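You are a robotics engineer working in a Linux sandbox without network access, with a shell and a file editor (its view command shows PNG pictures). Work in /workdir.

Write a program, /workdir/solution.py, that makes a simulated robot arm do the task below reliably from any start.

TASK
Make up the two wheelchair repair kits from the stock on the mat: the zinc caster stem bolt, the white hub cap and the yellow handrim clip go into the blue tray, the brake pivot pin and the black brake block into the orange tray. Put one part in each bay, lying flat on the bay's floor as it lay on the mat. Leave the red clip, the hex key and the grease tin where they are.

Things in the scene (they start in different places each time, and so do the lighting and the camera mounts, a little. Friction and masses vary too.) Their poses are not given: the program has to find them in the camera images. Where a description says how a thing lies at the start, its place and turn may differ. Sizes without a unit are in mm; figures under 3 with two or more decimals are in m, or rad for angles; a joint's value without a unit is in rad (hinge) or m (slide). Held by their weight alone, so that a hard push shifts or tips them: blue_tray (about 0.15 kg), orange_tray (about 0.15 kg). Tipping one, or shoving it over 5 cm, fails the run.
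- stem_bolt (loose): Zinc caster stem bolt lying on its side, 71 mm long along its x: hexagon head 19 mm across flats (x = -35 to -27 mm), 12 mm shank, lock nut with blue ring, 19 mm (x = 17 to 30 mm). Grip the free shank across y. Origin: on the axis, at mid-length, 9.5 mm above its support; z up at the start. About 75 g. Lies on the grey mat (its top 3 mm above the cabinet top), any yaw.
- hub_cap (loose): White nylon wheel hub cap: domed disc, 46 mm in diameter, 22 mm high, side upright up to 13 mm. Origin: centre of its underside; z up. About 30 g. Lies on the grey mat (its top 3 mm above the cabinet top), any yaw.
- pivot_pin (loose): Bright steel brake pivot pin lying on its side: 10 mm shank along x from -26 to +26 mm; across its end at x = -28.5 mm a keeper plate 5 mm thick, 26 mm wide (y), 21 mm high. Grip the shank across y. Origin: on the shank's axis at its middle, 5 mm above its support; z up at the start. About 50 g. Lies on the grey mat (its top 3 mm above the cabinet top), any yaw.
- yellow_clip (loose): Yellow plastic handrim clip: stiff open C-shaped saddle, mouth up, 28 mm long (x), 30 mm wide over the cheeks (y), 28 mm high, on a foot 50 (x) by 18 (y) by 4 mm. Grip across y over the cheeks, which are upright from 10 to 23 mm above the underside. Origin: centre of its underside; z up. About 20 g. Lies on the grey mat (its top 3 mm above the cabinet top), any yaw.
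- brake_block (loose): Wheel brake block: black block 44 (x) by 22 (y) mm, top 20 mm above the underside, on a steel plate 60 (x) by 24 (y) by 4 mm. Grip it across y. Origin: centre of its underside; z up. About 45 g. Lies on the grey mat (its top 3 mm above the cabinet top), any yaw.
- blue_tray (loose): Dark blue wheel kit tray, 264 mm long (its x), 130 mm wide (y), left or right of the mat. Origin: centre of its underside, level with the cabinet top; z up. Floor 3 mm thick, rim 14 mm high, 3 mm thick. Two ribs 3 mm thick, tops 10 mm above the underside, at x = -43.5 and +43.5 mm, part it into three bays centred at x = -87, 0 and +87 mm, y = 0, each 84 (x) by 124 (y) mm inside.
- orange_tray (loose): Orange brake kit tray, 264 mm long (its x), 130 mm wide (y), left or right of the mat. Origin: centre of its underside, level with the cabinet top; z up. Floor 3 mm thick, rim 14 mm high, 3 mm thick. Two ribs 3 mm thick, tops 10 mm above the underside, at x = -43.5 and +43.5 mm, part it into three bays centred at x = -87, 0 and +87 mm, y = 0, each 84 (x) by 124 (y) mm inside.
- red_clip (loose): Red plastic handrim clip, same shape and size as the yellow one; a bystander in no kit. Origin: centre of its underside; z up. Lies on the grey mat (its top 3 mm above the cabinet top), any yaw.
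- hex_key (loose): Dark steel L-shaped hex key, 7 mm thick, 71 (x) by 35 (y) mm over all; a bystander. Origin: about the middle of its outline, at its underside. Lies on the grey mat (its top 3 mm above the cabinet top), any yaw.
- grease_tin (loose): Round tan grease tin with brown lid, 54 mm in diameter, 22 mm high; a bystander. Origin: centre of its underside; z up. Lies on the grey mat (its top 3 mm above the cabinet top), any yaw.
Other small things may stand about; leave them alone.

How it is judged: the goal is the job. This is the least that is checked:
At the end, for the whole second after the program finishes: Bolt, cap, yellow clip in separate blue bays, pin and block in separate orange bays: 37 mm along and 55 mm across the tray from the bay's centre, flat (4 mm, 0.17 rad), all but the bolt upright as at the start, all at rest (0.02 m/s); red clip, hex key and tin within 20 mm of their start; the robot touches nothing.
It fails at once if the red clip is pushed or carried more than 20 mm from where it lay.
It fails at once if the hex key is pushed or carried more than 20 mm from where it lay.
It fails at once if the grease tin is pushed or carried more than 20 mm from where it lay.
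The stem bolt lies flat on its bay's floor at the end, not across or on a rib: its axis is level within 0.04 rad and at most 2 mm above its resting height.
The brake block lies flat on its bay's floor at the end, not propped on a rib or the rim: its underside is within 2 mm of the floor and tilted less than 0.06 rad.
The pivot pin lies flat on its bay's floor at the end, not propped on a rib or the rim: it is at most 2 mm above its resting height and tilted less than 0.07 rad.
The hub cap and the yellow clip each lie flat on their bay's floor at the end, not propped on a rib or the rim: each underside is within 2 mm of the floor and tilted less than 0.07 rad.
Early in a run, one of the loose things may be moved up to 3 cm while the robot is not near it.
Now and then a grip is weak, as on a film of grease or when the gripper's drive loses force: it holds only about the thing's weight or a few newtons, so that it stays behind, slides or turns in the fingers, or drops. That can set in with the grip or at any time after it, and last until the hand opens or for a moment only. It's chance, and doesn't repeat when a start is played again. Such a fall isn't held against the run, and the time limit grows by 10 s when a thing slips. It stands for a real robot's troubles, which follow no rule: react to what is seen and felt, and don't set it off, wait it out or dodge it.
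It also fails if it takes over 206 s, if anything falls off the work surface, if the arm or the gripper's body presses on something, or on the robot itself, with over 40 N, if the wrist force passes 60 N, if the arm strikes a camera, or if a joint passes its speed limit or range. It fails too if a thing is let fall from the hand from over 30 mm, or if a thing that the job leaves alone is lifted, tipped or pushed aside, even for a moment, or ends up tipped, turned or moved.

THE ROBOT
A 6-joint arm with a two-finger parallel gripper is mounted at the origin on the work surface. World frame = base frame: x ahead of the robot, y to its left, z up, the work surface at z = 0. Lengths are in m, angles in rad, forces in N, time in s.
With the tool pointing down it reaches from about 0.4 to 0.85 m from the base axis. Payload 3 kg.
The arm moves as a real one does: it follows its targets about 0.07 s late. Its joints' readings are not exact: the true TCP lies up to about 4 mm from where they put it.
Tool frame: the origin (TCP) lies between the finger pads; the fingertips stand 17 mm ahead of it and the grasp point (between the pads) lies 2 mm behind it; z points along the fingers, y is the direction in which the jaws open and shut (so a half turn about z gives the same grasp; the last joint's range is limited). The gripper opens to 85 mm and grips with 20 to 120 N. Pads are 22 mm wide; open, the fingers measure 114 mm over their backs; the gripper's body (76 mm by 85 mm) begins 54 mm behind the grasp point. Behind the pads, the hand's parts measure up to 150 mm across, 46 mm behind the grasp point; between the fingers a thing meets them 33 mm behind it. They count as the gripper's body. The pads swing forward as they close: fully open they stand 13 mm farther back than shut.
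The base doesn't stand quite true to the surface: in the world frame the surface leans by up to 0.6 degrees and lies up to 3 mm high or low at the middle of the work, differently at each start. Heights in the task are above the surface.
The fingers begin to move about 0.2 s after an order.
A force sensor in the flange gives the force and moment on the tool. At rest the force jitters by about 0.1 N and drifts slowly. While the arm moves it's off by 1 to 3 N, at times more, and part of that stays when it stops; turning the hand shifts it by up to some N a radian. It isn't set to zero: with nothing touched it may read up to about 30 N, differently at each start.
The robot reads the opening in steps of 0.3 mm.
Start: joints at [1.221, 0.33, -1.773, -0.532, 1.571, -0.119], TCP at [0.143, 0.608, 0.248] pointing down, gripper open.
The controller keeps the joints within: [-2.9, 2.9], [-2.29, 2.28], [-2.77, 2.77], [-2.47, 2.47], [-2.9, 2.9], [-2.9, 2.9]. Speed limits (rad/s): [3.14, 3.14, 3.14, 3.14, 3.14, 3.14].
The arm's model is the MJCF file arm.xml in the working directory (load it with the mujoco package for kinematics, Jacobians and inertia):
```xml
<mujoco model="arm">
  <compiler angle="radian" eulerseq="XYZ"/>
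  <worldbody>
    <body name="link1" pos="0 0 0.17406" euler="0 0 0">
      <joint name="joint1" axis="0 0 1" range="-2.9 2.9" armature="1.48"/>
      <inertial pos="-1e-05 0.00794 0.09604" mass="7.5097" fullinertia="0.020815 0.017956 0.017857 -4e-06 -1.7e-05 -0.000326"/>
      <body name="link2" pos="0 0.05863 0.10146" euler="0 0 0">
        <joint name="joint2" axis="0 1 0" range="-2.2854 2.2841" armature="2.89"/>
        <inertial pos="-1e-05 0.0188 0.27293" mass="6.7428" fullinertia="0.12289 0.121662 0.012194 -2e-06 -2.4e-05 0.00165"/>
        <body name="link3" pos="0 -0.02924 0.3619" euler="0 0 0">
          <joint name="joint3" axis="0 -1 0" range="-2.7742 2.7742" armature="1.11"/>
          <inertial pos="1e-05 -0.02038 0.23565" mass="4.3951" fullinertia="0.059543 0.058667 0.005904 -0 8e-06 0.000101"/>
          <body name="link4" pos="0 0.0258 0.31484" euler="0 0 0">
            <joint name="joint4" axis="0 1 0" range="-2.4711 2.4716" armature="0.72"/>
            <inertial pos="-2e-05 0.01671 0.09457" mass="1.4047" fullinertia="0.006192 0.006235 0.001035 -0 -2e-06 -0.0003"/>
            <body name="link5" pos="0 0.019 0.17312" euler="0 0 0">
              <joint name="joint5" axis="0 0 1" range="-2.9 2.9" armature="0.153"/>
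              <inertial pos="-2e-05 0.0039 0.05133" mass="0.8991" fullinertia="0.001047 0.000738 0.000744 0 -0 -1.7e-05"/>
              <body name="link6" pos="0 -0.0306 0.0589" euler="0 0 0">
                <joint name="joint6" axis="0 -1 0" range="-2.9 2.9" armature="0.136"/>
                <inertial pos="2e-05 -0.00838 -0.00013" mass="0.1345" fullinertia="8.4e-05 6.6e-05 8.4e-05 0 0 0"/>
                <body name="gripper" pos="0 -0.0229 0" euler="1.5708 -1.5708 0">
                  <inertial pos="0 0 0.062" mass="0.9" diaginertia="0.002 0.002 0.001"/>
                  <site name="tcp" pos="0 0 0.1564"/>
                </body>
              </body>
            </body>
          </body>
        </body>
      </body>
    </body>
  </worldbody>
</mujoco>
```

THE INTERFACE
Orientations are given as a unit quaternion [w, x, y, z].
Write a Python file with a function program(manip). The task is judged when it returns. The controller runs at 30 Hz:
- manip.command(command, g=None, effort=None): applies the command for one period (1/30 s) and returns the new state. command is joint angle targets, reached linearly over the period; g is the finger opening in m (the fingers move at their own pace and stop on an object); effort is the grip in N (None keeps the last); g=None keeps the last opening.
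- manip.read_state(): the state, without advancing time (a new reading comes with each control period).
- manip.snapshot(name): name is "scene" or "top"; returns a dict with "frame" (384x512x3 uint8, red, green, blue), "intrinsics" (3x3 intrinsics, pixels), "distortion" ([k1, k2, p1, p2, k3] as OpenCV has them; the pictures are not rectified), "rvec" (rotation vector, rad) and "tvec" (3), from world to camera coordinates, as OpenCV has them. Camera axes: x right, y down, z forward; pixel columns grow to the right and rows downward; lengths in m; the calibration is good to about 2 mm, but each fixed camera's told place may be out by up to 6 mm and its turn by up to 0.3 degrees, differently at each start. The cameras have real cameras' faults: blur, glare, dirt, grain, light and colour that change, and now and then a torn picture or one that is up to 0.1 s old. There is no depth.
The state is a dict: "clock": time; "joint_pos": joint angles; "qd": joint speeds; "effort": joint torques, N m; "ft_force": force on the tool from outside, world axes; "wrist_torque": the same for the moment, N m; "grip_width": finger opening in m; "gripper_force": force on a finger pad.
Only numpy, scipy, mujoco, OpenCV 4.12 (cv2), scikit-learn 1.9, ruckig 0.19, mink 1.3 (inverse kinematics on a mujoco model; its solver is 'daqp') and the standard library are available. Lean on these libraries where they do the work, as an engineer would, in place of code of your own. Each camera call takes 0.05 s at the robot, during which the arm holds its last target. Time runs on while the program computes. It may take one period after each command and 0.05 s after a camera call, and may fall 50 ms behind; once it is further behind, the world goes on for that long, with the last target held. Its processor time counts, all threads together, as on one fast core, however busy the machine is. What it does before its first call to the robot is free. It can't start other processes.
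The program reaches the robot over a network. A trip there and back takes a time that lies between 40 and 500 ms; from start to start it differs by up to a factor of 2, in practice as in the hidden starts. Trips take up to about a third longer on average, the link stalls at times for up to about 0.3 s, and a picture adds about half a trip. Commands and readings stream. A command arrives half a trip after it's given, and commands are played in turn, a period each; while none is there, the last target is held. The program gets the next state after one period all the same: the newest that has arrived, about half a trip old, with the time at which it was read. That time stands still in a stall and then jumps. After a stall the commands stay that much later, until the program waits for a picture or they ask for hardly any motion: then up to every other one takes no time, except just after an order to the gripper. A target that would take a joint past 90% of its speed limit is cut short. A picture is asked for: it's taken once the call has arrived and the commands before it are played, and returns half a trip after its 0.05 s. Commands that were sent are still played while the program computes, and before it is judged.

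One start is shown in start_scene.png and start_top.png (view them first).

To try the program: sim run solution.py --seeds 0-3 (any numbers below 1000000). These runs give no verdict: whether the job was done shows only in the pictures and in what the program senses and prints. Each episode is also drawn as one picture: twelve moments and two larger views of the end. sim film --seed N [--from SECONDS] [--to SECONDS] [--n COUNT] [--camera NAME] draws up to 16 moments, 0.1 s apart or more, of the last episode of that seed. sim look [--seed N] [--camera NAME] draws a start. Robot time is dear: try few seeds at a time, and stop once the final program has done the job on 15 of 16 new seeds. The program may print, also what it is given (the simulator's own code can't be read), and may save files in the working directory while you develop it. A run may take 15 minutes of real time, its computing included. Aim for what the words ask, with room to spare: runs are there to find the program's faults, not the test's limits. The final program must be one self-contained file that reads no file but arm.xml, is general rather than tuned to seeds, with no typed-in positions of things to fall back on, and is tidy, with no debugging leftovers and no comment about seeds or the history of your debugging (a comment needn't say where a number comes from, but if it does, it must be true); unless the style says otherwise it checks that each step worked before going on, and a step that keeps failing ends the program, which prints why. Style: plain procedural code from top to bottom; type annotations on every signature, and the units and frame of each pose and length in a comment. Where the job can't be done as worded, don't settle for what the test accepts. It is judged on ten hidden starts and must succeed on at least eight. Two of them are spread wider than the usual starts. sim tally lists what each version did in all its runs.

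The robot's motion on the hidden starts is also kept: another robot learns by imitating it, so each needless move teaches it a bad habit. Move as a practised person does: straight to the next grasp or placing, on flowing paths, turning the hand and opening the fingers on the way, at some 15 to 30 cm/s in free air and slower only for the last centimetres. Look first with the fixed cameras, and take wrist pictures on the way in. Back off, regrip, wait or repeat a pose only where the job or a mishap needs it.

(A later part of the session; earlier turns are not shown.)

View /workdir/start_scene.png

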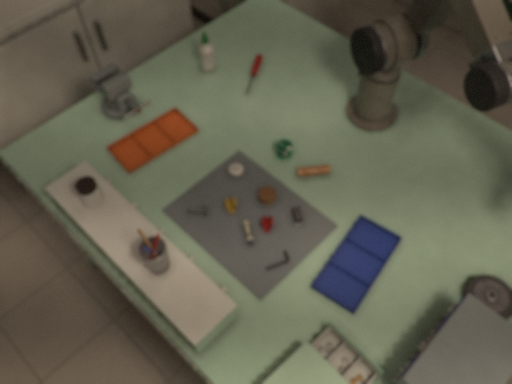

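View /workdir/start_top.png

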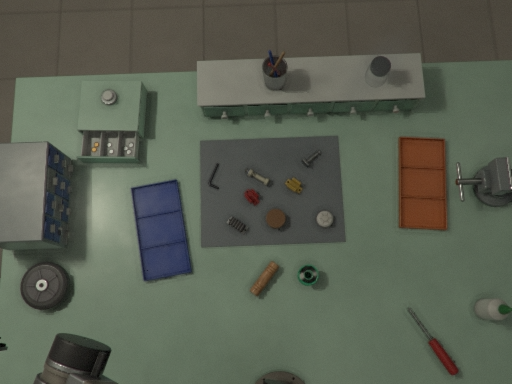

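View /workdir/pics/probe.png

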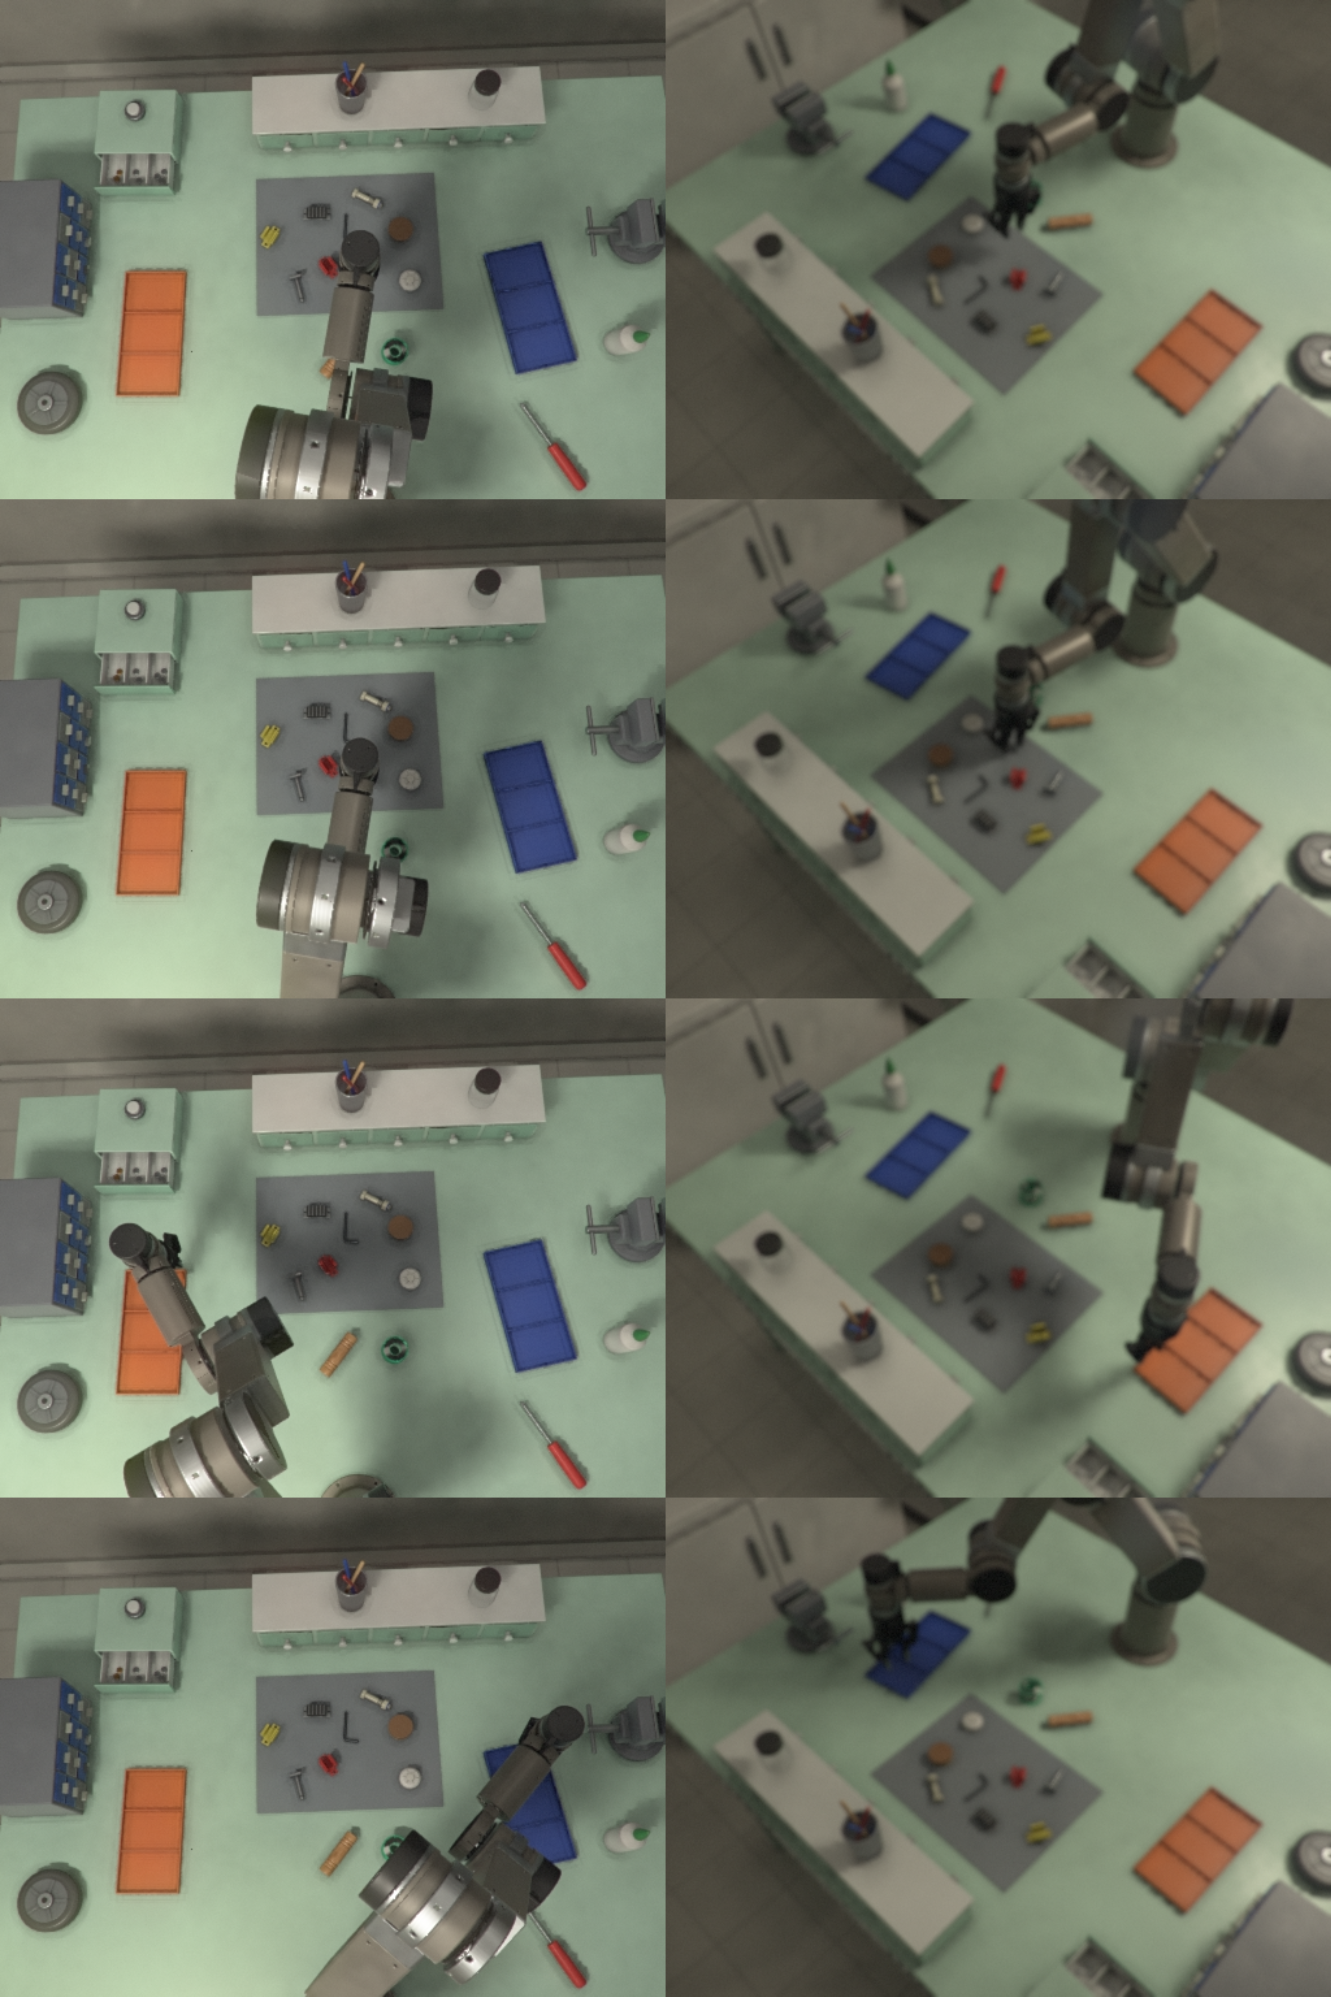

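```bash
cd /workdir; cat > dev/mkset.py <<'E'
# dev only: give the 'sim look' pictures an approximate calibration from the mat's outline
import pickle,cv2,numpy as np,glob,sys
from scipy.optimize import least_squares
from scipy.ndimage import map_coordinates
ref=pickle.load(open('data/cap_0.pkl','rb'))
C=np.array([[.725,.2,.003],[.725,-.2,.003],[.415,-.2,.003],[.415,.2,.003]])
def proj(P,x,s): return cv2.projectPoints(P,x[:3].copy(),x[3:].copy(),s['intrinsics'],s['distortion'])[0][:,0]
def calib(im,s):
    f=cv2.GaussianBlur(im.astype(np.float32),(0,0),0.8)+5
    g=np.log(f[...,1])-0.5*np.log(f[...,0]*f[...,2])
    x0=np.r_[s['rvec'],s['tvec']]; c=proj(C.mean(0)[None],x0,s)[0].astype(int)
    v=np.median(g[c[1]-25:c[1]+25,c[0]-25:c[0]+25]); o=np.percentile(g[c[1]-90:c[1]+90,c[0]-110:c[0]+110],70)
    m=cv2.morphologyEx((g<(v+o)/2).astype(np.uint8)*(g>v-0.06),cv2.MORPH_OPEN,np.ones((5,5)))
    n,l=cv2.connectedComponents(m); k=np.bincount(l[c[1]-25:c[1]+25,c[0]-25:c[0]+25].ravel())[1:].argmax()+1
    h=cv2.convexHull(cv2.findNonZero((l==k).astype(np.uint8)))
    qd=cv2.approxPolyN(h,4).reshape(4,2).astype(float)
    p0=proj(C,x0,s); p0=p0-p0.mean(0)+qd.mean(0)
    qd=qd[[np.linalg.norm(qd-p,axis=1).argmin() for p in p0]]
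    def pos(x): return -cv2.Rodrigues(x[:3])[0].T@x[3:]
    x=least_squares(lambda x:np.r_[(proj(C,x,s)-qd).ravel(),(pos(x)-pos(x0))/0.03],x0).x
    L=np.log(f.mean(2))
    for it in range(2):
        P=[];N=[];O=[]
        for i in range(4):
            a,b=C[i],C[(i+1)%4]; pts=a+np.linspace(.05,.95,25)[:,None]*(b-a); uv=proj(pts,x,s)
            t=uv[-1]-uv[0]; t/=np.linalg.norm(t); n=np.array([t[1],-t[0]])
            if n@(uv[0]-qd.mean(0))<0:n=-n
            d=np.arange(-4,4.01,.1); S=uv[:,None]+d[:,None]*n
            pr=map_coordinates(f[...,1],[S[...,1],S[...,0]],order=3); k=np.gradient(pr,axis=1).argmax(1)
            P+=list(pts);N+=[n]*25;O+=list(uv+d[k][:,None]*n)
        P,N,O=map(np.array,(P,N,O))
        r=least_squares(lambda x:np.r_[((proj(P,x,s)-O)*N).sum(1),(pos(x)-pos(x0))/0.05],x,loss='soft_l1',f_scale=.3); x=r.x
    return dict(s,frame=im,rvec=x[:3].copy(),tvec=x[3:].copy()),r.cost
out={}
for i in range(len(glob.glob('looks/top_*.png'))):
    out[i]={}
    for c in('top','scene'):
        try:
            out[i][c],e=calib(cv2.imread(f'looks/{c}_{i}.png')[...,::-1].copy(),ref[c][0])
            if e>6: print(i,c,'cost',e)
        except Exception as ex: print(i,c,ex)
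pickle.dump(out,open('data/looks.pkl','wb'))
E
python dev/mkset.py; python - <<'E'
import pickle,cv2,numpy as np
D=pickle.load(open('/workdir/data/looks.pkl','rb'))
def ortho(s):
    xs=np.arange(0.735,0.405,-0.0008); ys=np.arange(0.21,-0.21,-0.0008)
    X,Y=np.meshgrid(xs,ys,indexing='ij'); P=np.stack([X,Y,0*X+0.01],-1).reshape(-1,3)
    uv=cv2.projectPoints(P,s['rvec'],s['tvec'],s['intrinsics'],s['distortion'])[0].reshape(*X.shape,2).astype(np.float32)
    o=cv2.remap(s['frame'].astype(np.float32),uv[...,0],uv[...,1],cv2.INTER_CUBIC)
    return np.clip(o*120/np.median(o),0,255).astype(np.uint8)[...,::-1]
ids=[0,2,4,5,6,9,11,13,27,39,41,46]
ims=[ortho(D[i]['top']) for i in ids]
cv2.imwrite('/workdir/pics/o.png',np.vstack([np.hstack(ims[i*3:i*3+3]) for i in range(4)]))
log,pics=pickle.load(open('/workdir/data/probe.pkl','rb'))
t=[]
for c,a,b,s in pics[1:]:
  row=[]
  for sn in(a,b):
    uv=cv2.projectPoints(np.array([c[:3]+[0,0,0.24]]),sn['rvec'],sn['tvec'],sn['intrinsics'],sn['distortion'])[0][0,0].astype(int)
    row.append(cv2.resize(np.clip(sn['frame'][uv[1]-35:uv[1]+35,uv[0]-35:uv[0]+35,::-1]*1.6,0,255).astype(np.uint8),None,fx=6,fy=6,interpolation=cv2.INTER_CUBIC))
  t.append(np.vstack(row))
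cv2.imwrite('/workdir/pics/w.png',np.hstack(t))
E
```

View /workdir/pics/o.png

View /workdir/pics/w.png

```text
0 scene cost 6.544803351876925
5 scene cost 6.493700711117915
6 scene cost 6.0504757274931675
11 top cost 48.041307683265
16 scene cost 6.267044099967451
27 scene cost 8.610434362333566
45 scene cost 11.781201202584537
```

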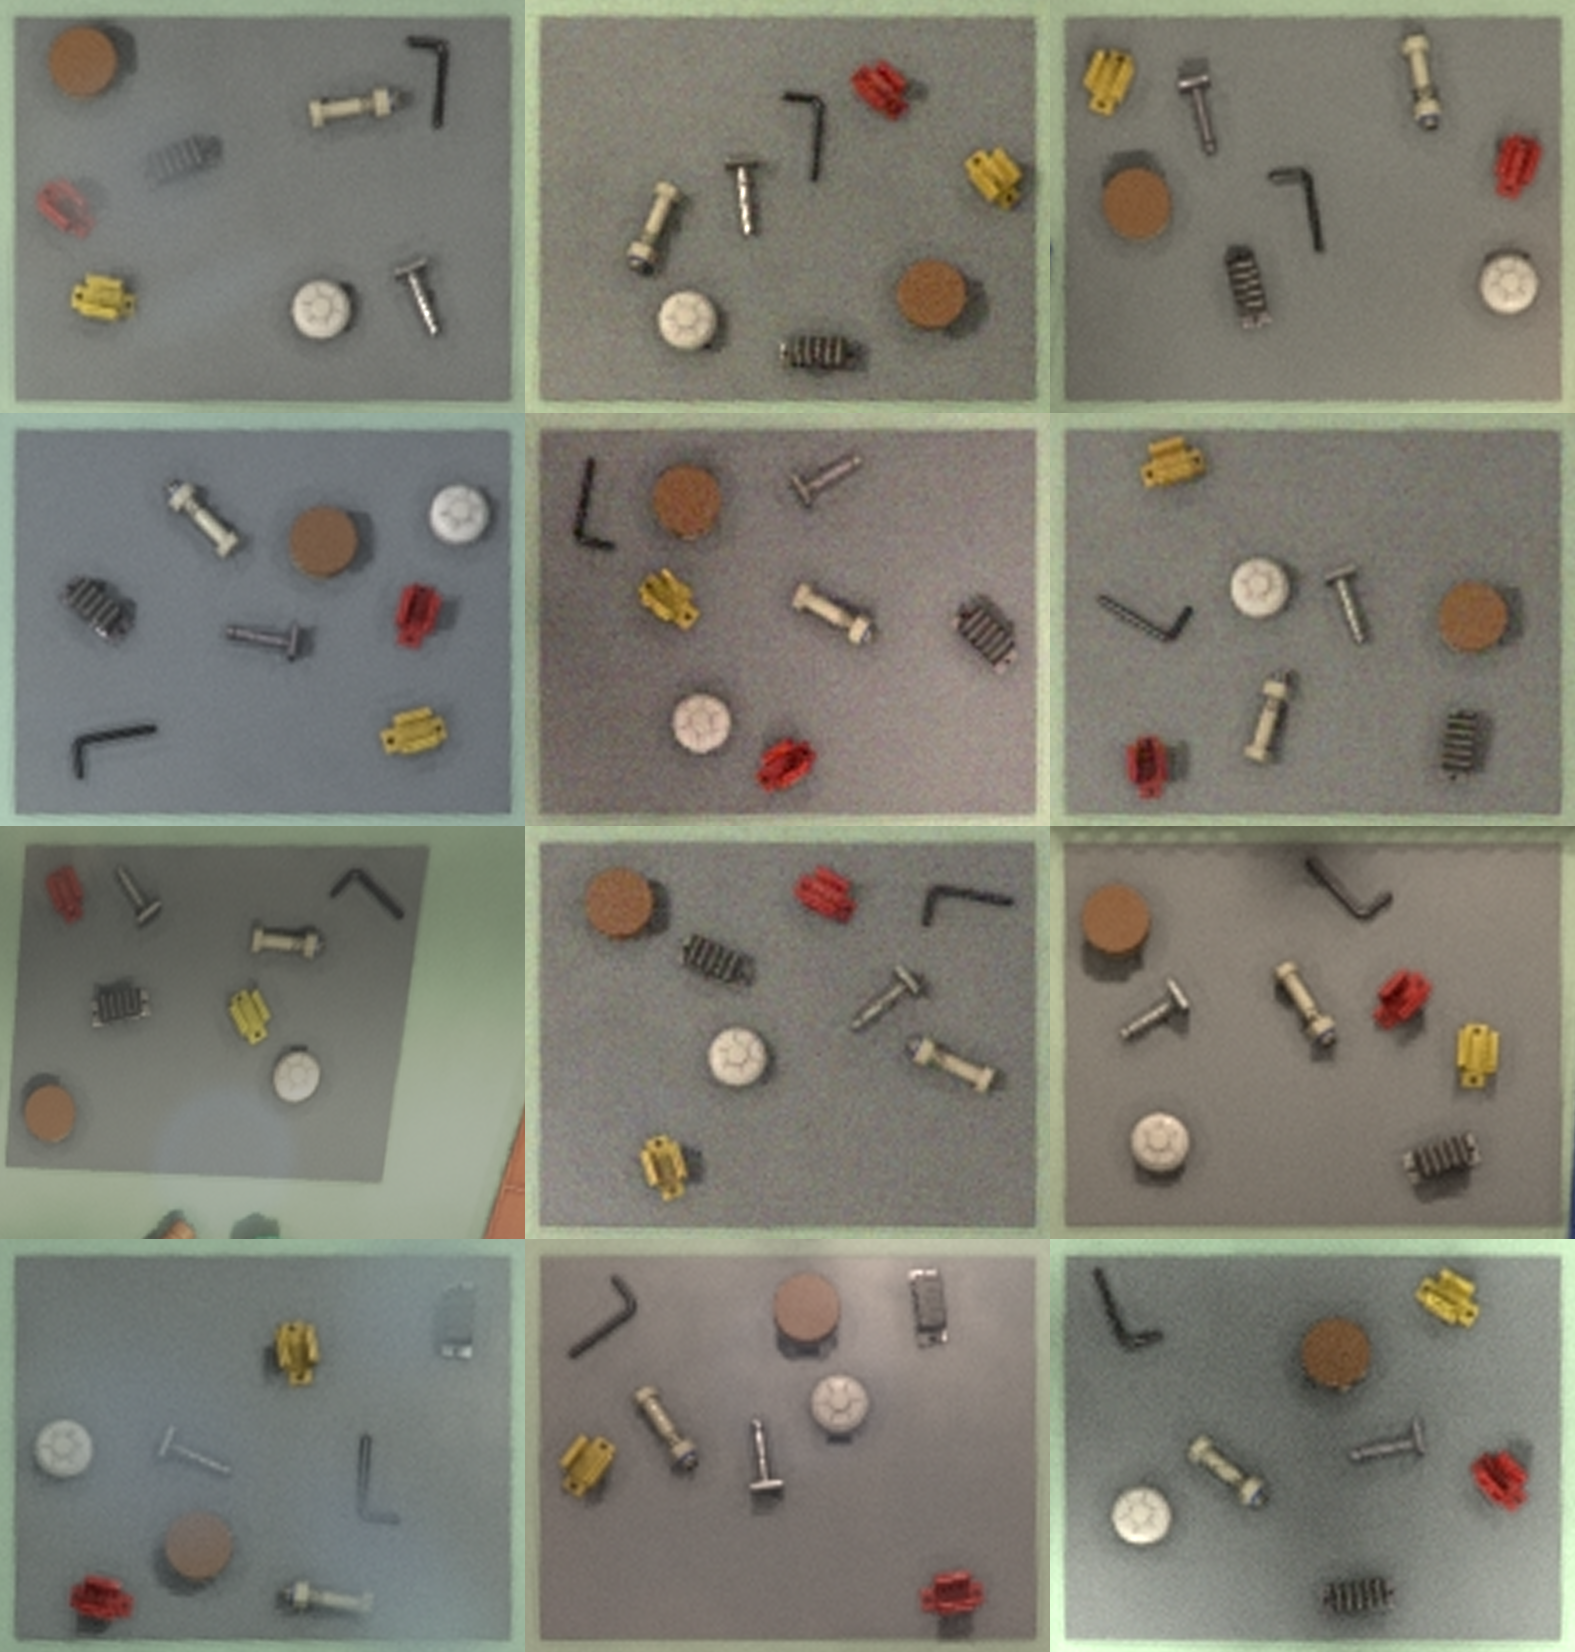

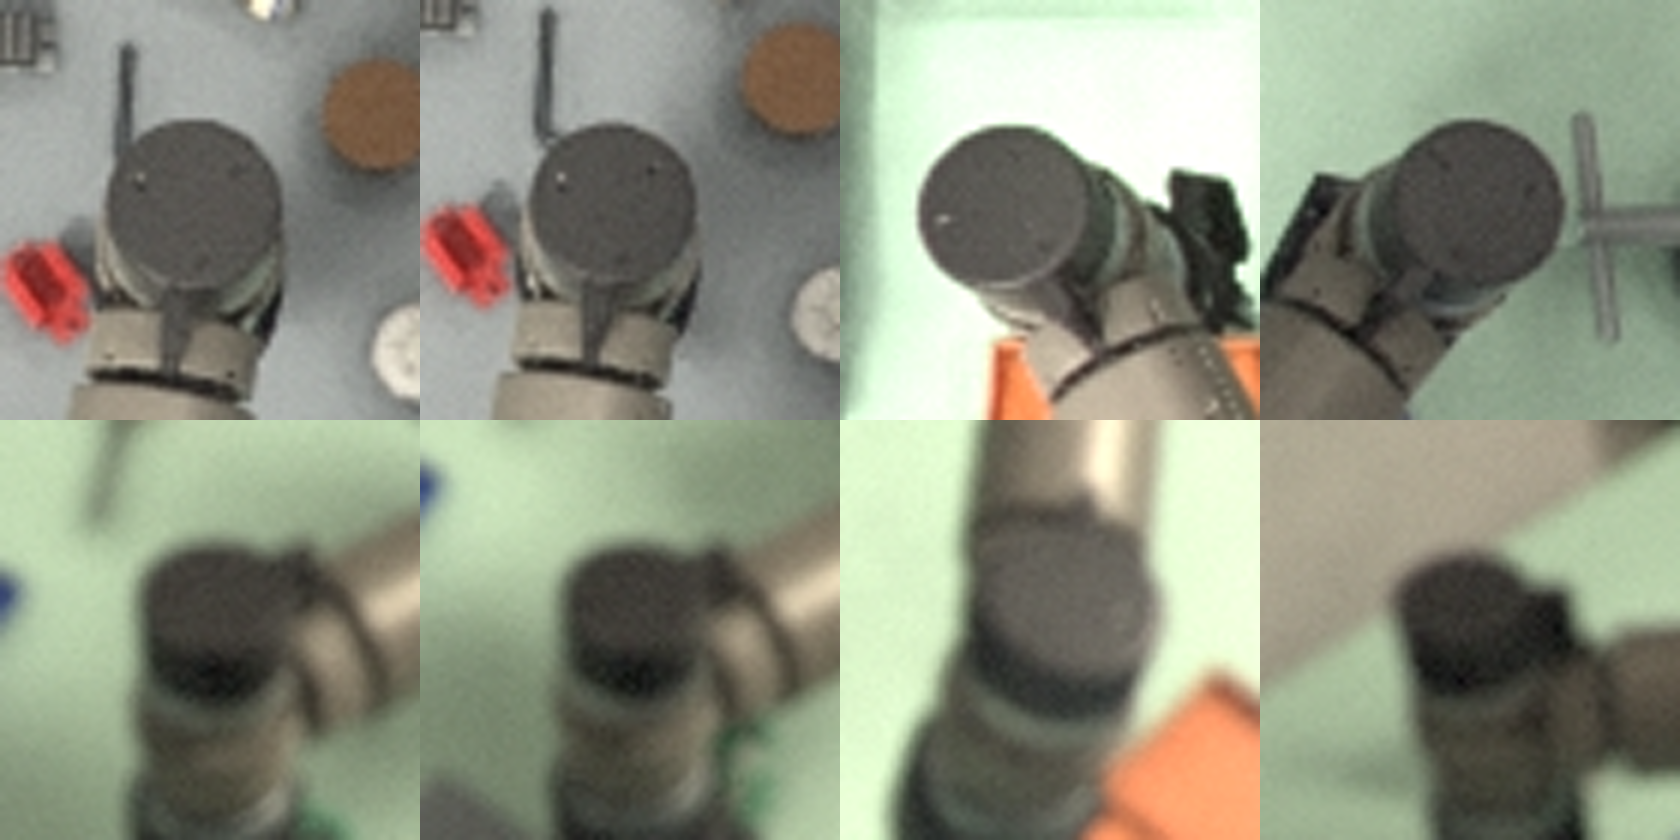

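```bash
cd /workdir; (for s in $(seq 48 119); do for c in top scene; do f=$(sim look --seed $s --camera $c | sed 's/picture: //'); mv $f looks/${c}_$s.png; done; done) >/dev/null 2>&1 &
cd /workdir; cat > dev/vis.py <<'E'
from __future__ import annotations
import cv2, numpy as np
from scipy.optimize import least_squares, linear_sum_assignment
from scipy.special import expit
from numpy.lib.stride_tricks import sliding_window_view
cv2.setNumThreads(1)
CELL=0.0025; X0,Y0=0.12,-0.66; SHAPE=(300,528); FLOOR=0.003
GRID=np.stack(np.meshgrid(X0+CELL*np.arange(SHAPE[0]),Y0+CELL*np.arange(SHAPE[1]),indexing='ij'),-1).astype(np.float32)

def box(x0,x1,y0,y1,z0,z1):
    return np.array([(x,y,z) for x in(x0,x1) for y in(y0,y1) for z in(z0,z1)])/1000
def disc(r,z0,z1):
    a=np.linspace(0,2*np.pi,16,endpoint=False)
    return np.array([(r*np.cos(t),r*np.sin(t),z) for t in a for z in(z0,z1)])/1000
CLIP=[[box(-14,14,-15,-9,22,28),box(-14,14,9,15,22,28)],[box(-14,14,-15,15,10,23)],[box(-25,25,-9,9,0,4)]]
SHAPES={
 'hub_cap':[[disc(23,0,14)]],
 'grease_tin':[[disc(27,22,22)],[disc(27,0,22)]],
 'yellow_clip':CLIP,'red_clip':CLIP,
 'stem_bolt':[[box(-35,-27,-10,10,6,17),box(17,27,-10,10,6,17)],[box(27,31,-8,8,8,14)],[box(-27,17,-5,5,10,13)],[box(-27,36,-6,6,9,10)]],
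 'pivot_pin':[[box(-31,-26,-13,13,20,21)],[box(-31,-26,-13,13,0,21)],[box(-26,26,-2.5,2.5,9,9)],[box(-26,26,-5,5,5,5)]],
 'brake_block':[[box(-22,22,-11,11,20,20)],[box(-22,22,-11,11,4,20)],[box(-30,30,-12,12,0,4)]],
 'hex_key':[[box(-35.5,35.5,-17.5,-10.5,2,5),box(28.5,35.5,-17.5,17.5,2,5)]],
}
TURNS={'hub_cap':0,'grease_tin':0,'yellow_clip':18,'red_clip':18,'brake_block':18,'stem_bolt':36,'pivot_pin':36,'hex_key':36}
def plan_view(shot,z=FLOOR):
    R=cv2.Rodrigues(np.asarray(shot['rvec'],float))[0]; t=np.asarray(shot['tvec'],float)
    H=np.column_stack([R[:,1]*CELL,R[:,0]*CELL,R@[X0,Y0,z]+t])
    u,v=cv2.initUndistortRectifyMap(shot['intrinsics'],shot['distortion'],np.linalg.inv(H),np.eye(3),SHAPE[::-1],cv2.CV_32FC1)
    im=cv2.remap(shot['frame'].astype(np.float32),u,v,cv2.INTER_CUBIC,borderMode=cv2.BORDER_REPLICATE)
    h,w=shot['frame'].shape[:2]
    return np.maximum(im,0)+4,(u>1)&(u<w-2)&(v>1)&(v<h-2),-R.T@t
def blur(a,s):
    return cv2.GaussianBlur(a.astype(np.float32),(0,0),s/CELL)
def grow(m,r):
    k=2*round(abs(r)/CELL)+1
    return (cv2.dilate if r>0 else cv2.erode)(m.astype(np.uint8),cv2.getStructuringElement(cv2.MORPH_ELLIPSE,(k,k)))>0
def cell(p): return np.round((np.asarray(p)[...,:2]-[X0,Y0])/CELL).astype(int)
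def largest(m):
    n,l,st,_=cv2.connectedComponentsWithStats(m.astype(np.uint8))
    return l==1+st[1:,4].argmax() if n>1 else m
def rot(a): return np.array([[np.cos(a),-np.sin(a)],[np.sin(a),np.cos(a)]])
def hull_mask(pts):
    m=np.zeros(SHAPE,np.uint8); cv2.fillConvexPoly(m,cv2.convexHull(cell(pts)[:,::-1].astype(np.int32).copy()),1); return m>0
def greenness(im):
    l=np.log(blur(im,0.003)); return l[...,1]-(l[...,0]+l[...,2])/2
def find_mat(im,seen):
    g=greenness(im); l=np.log(blur(im,0.003))
    zone=seen&(GRID[...,0]>0.3)&(GRID[...,0]<0.78)&(abs(GRID[...,1])<0.32)
    lo,hi=np.percentile(g[zone],[25,75])
    warm=l[...,0]-l[...,2]; grey=zone&(g<(lo+hi)/2)&(g>lo-0.6*(hi-lo))
    grey&=abs(warm-np.median(warm[grey]))<0.25
    blob=largest(grow(grow(grey,-0.012),0.012))
    return hull_mask(cv2.boxPoints(cv2.minAreaRect(GRID[blob])))
def smooth_field(a,w):
    # robust low-pass of a over the cells w
    k=4; size=(SHAPE[1]//k,SHAPE[0]//k); keep=w
    for s in(0.05,0.025,0.018):
        f=keep.astype(np.float32)
        stack=cv2.resize(np.dstack([a*f[...,None],f]),size,interpolation=cv2.INTER_AREA)
        stack=blur(stack,s/k)+0.01*blur(stack,0.06/k)+1e-4*stack.mean((0,1))
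        low=cv2.resize(stack[...,:3]/stack[...,3:],SHAPE[::-1],interpolation=cv2.INTER_LINEAR)
        d=blur(np.linalg.norm(blur(a-low,0.002),axis=2)*w,0.003)
        keep=w&~grow(d>2.5*np.median(d[w]),0.005)
    return low
ANG=np.linspace(0,2*np.pi,16,endpoint=False); NORMALS=np.stack([np.cos(ANG),np.sin(ANG)],1).astype(np.float32)
def layers(shape,pose,eye,pts,soft=0.0011):
    R=rot(pose[2]); reach=(NORMALS@((pts-pose[:2])@R).T.astype(np.float32))
    e=(eye[:2]-pose[:2])@R; H=eye[2]-FLOOR
    free=np.ones(len(pts),np.float32); out=[]; near=np.full(len(pts),np.inf,np.float32)
    for solids in shape:
        d=np.full(len(pts),np.inf,np.float32)
        for v in solids:
            flat=v[:,:2]+(v[:,:2]-e)*(v[:,2:]/(H-v[:,2:]))
            d=np.minimum(d,(reach-(NORMALS@flat.T).max(1,keepdims=True).astype(np.float32)).max(0))
        c=expit(-d/soft); out.append(c*free); free=free*(1-c); near=np.minimum(near,d)
    out.append(free*expit((0.003-near)/0.002))
    return np.array(out)
def solve(B,D):
    return np.linalg.solve(B@B.T+0.5*np.eye(len(B),dtype=np.float32),B@D)
def refine(shape,pose,eye,pts,D,soft=0.0011):
    scale=np.array([0.001,0.001,0.03])
    def res(x):
        B=layers(shape,pose+x*scale,eye,pts,soft); return (D-B.T@solve(B,D)).ravel()
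    x=np.zeros(3)
    for it in range(6):
        r=res(x); J=np.array([(res(x+0.2*e)-r)/0.2 for e in np.eye(3)])
        A=J@J.T; step=np.clip(-np.linalg.solve(A+1e-3*np.trace(A)*np.eye(3)+1e-12*np.eye(3),J@r)*1.3,-3,3); x+=step
        if abs(step).max()<0.1: break
    return pose+x*scale
RAD=18; OFF=7
def window(D,c,r):
    return cv2.copyMakeBorder(D,r,r,r,r,cv2.BORDER_CONSTANT)[c[0]:c[0]+2*r+1,c[1]:c[1]+2*r+1]
LOCAL=np.stack(np.meshgrid(*[np.arange(-RAD,RAD+1)]*2,indexing='ij'),-1); ROUND=np.linalg.norm(LOCAL,axis=2)<=RAD; LOCAL=LOCAL[ROUND]*CELL
def match(name,D,spot,eye,fine=True):
    shape=SHAPES[name]; c=cell(spot); centre=GRID[c[0],c[1]].astype(float)
    W=window(D,c,RAD+OFF); P=sliding_window_view(W,ROUND.shape,(0,1))[...,ROUND]
    yaws=np.radians(10)*np.arange(max(TURNS[name],1))
    bank=[]
    for a in yaws:
        B=layers(shape,np.r_[centre,a],eye,centre+LOCAL,0.0014)
        bank.append(np.linalg.solve(np.linalg.cholesky(B@B.T+0.5*np.eye(len(B))),B))
    bank=np.array(bank,np.float32)
    E=((P.reshape(-1,P.shape[-1])@bank.reshape(-1,bank.shape[-1]).T)**2).reshape(*P.shape[:3],*bank.shape[:2]).sum((2,4))
    i,j,k=np.unravel_index(E.argmax(),E.shape)
    at=centre+CELL*(np.array([i,j])-OFF); pts=at+LOCAL; d=P[i,j].T
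    pose=refine(shape,np.r_[at,yaws[k]],eye,pts,d)
    B=layers(shape,pose,eye,pts); col=solve(B,d); fit=B.T@col
    body=B[:-1].sum(0)
    return dict(pose=pose,energy=float((d**2).sum()-((d-fit)**2).sum()),total=float((d**2).sum()),colour=body@d/body.sum(),cols=col)
def silhouette(name,pose,eye):
    m=np.zeros(SHAPE,bool)
    for solids in SHAPES[name]:
        for v in solids:
            p=v[:,:2]@rot(pose[2]).T+pose[:2]; m|=hull_mask(p+(p-eye[:2])*(v[:,2:]/(eye[2]-v[:,2:])))
    return m
E
cat > dev/t1.py <<'E'
import sys,pickle,time; sys.path.insert(0,'dev')
from vis import *
np.set_printoptions(precision=2,suppress=True,linewidth=200)
L=pickle.load(open('data/looks.pkl','rb'))
tiles=[]
for s in range(48):
    t=time.process_time()
    im,seen,eye=plan_view(L[s]['top']); mat=find_mat(im,seen); inner=grow(mat,-0.005)
    bg=np.exp(smooth_field(np.log(im),inner)); D=(im/bg-1)*inner[...,None]
    print(s,GRID[mat].min(0)*1000,GRID[mat].max(0)*1000,time.process_time()-t)
    tiles.append(np.clip(128+200*D[110:250,175:353,::-1],0,255).astype(np.uint8))
cv2.imwrite('pics/o.png',np.vstack([np.hstack(tiles[i*8:i*8+8]) for i in range(6)]))
E
OMP_NUM_THREADS=1 python dev/t1.py
```

View /workdir/pics/o.png

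```text
0 [ 417.5 -197.5] [722.5 197.5] 0.06820941999999997
1 [ 415.  -197.5] [722.5 197.5] 0.050726579999999966
2 [ 415. -200.] [727.5 200. ] 0.04407539999999999
3 [ 417.5 -197.5] [725. 195.] 0.042849010000000076
4 [ 415. -200.] [722.5 197.5] 0.044574279999999966
5 [ 417.5 -197.5] [722.5 197.5] 0.04174975999999997
6 [ 415. -200.] [725. 200.] 0.045211820000000014
7 [ 417.5 -197.5] [725.  197.5] 0.04118847000000003
8 [ 417.5 -197.5] [722.5 197.5] 0.038453350000000164
9 [ 415.  -197.5] [725. 200.] 0.04091233000000005
10 [ 415.  -197.5] [722.5 197.5] 0.04083473000000004
11 [ 400. -215.] [745. 210.] 0.04079579
12 [ 417.5 -197.5] [722.5 197.5] 0.04376004
13 [ 415.  -197.5] [725. 200.] 0.038825639999999995
14 [ 417.5 -197.5] [725.  197.5] 0.03862304000000005
15 [ 417.5 -200. ] [722.5 197.5] 0.0426915499999998
16 [ 415. -200.] [722.5 197.5] 0.04057624999999998
17 [ 415. -200.] [722.5 197.5] 0.04370021000000013
18 [ 417.5 -197.5] [722.5 197.5] 0.040355290000000155
19 [ 417.5 -197.5] [722.5 197.5] 0.04313151000000004
20 [ 417.5 -197.5] [722.5 197.5] 0.040101950000000164
21 [ 417.5 -197.5] [725.  197.5] 0.045603669999999985
22 [ 415. -200.] [722.5 197.5] 0.04154985
23 [ 417.5 -197.5] [725.  197.5] 0.04415188000000003
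24 [ 417.5 -197.5] [722.5 197.5] 0.04030743999999986
25 [ 417.5 -197.5] [725.  197.5] 0.043982050000000106
26 [ 417.5 -197.5] [722.5 197.5] 0.040648539999999844
27 [ 417.5 -197.5] [725.  197.5] 0.04404652999999992
28 [ 417.5 -197.5] [722.5 197.5] 0.04077213000000013
29 [ 417.5 -197.5] [722.5 197.5] 0.04469038999999997
30 [ 417.5 -197.5] [722.5 197.5] 0.04081992999999984
31 [ 415. -200.] [722.5 197.5] 0.04484871999999962
32 [ 417.5 -197.5] [722.5 197.5] 0.04140098999999964
33 [ 417.5 -197.5] [722.5 197.5] 0.04547048000000009
34 [ 417.5 -197.5] [722.5 197.5] 0.039689019999999964
35 [ 415.  -197.5] [722.5 197.5] 0.04408775000000009
36 [ 417.5 -197.5] [725.  197.5] 0.04093403999999978
37 [ 417.5 -197.5] [722.5 197.5] 0.043993260000000145
38 [ 417.5 -197.5] [727.5 197.5] 0.042397100000000076
39 [ 410.  -197.5] [727.5 197.5] 0.04330334999999996
40 [ 417.5 -202.5] [722.5 197.5] 0.04558198999999963
41 [ 417.5 -197.5] [725.  197.5] 0.04173528000000015
42 [ 417.5 -197.5] [722.5 197.5] 0.04452386999999991
43 [ 417.5 -197.5] [722.5 197.5] 0.044615700000000036
44 [ 417.5 -197.5] [722.5 200. ] 0.03879602999999987
45 [ 417.5 -197.5] [722.5 197.5] 0.03971244000000018
46 [ 415.  -197.5] [722.5 197.5] 0.041408780000000256
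47 [ 417.5 -197.5] [725.  197.5] 0.042677449000000145
```

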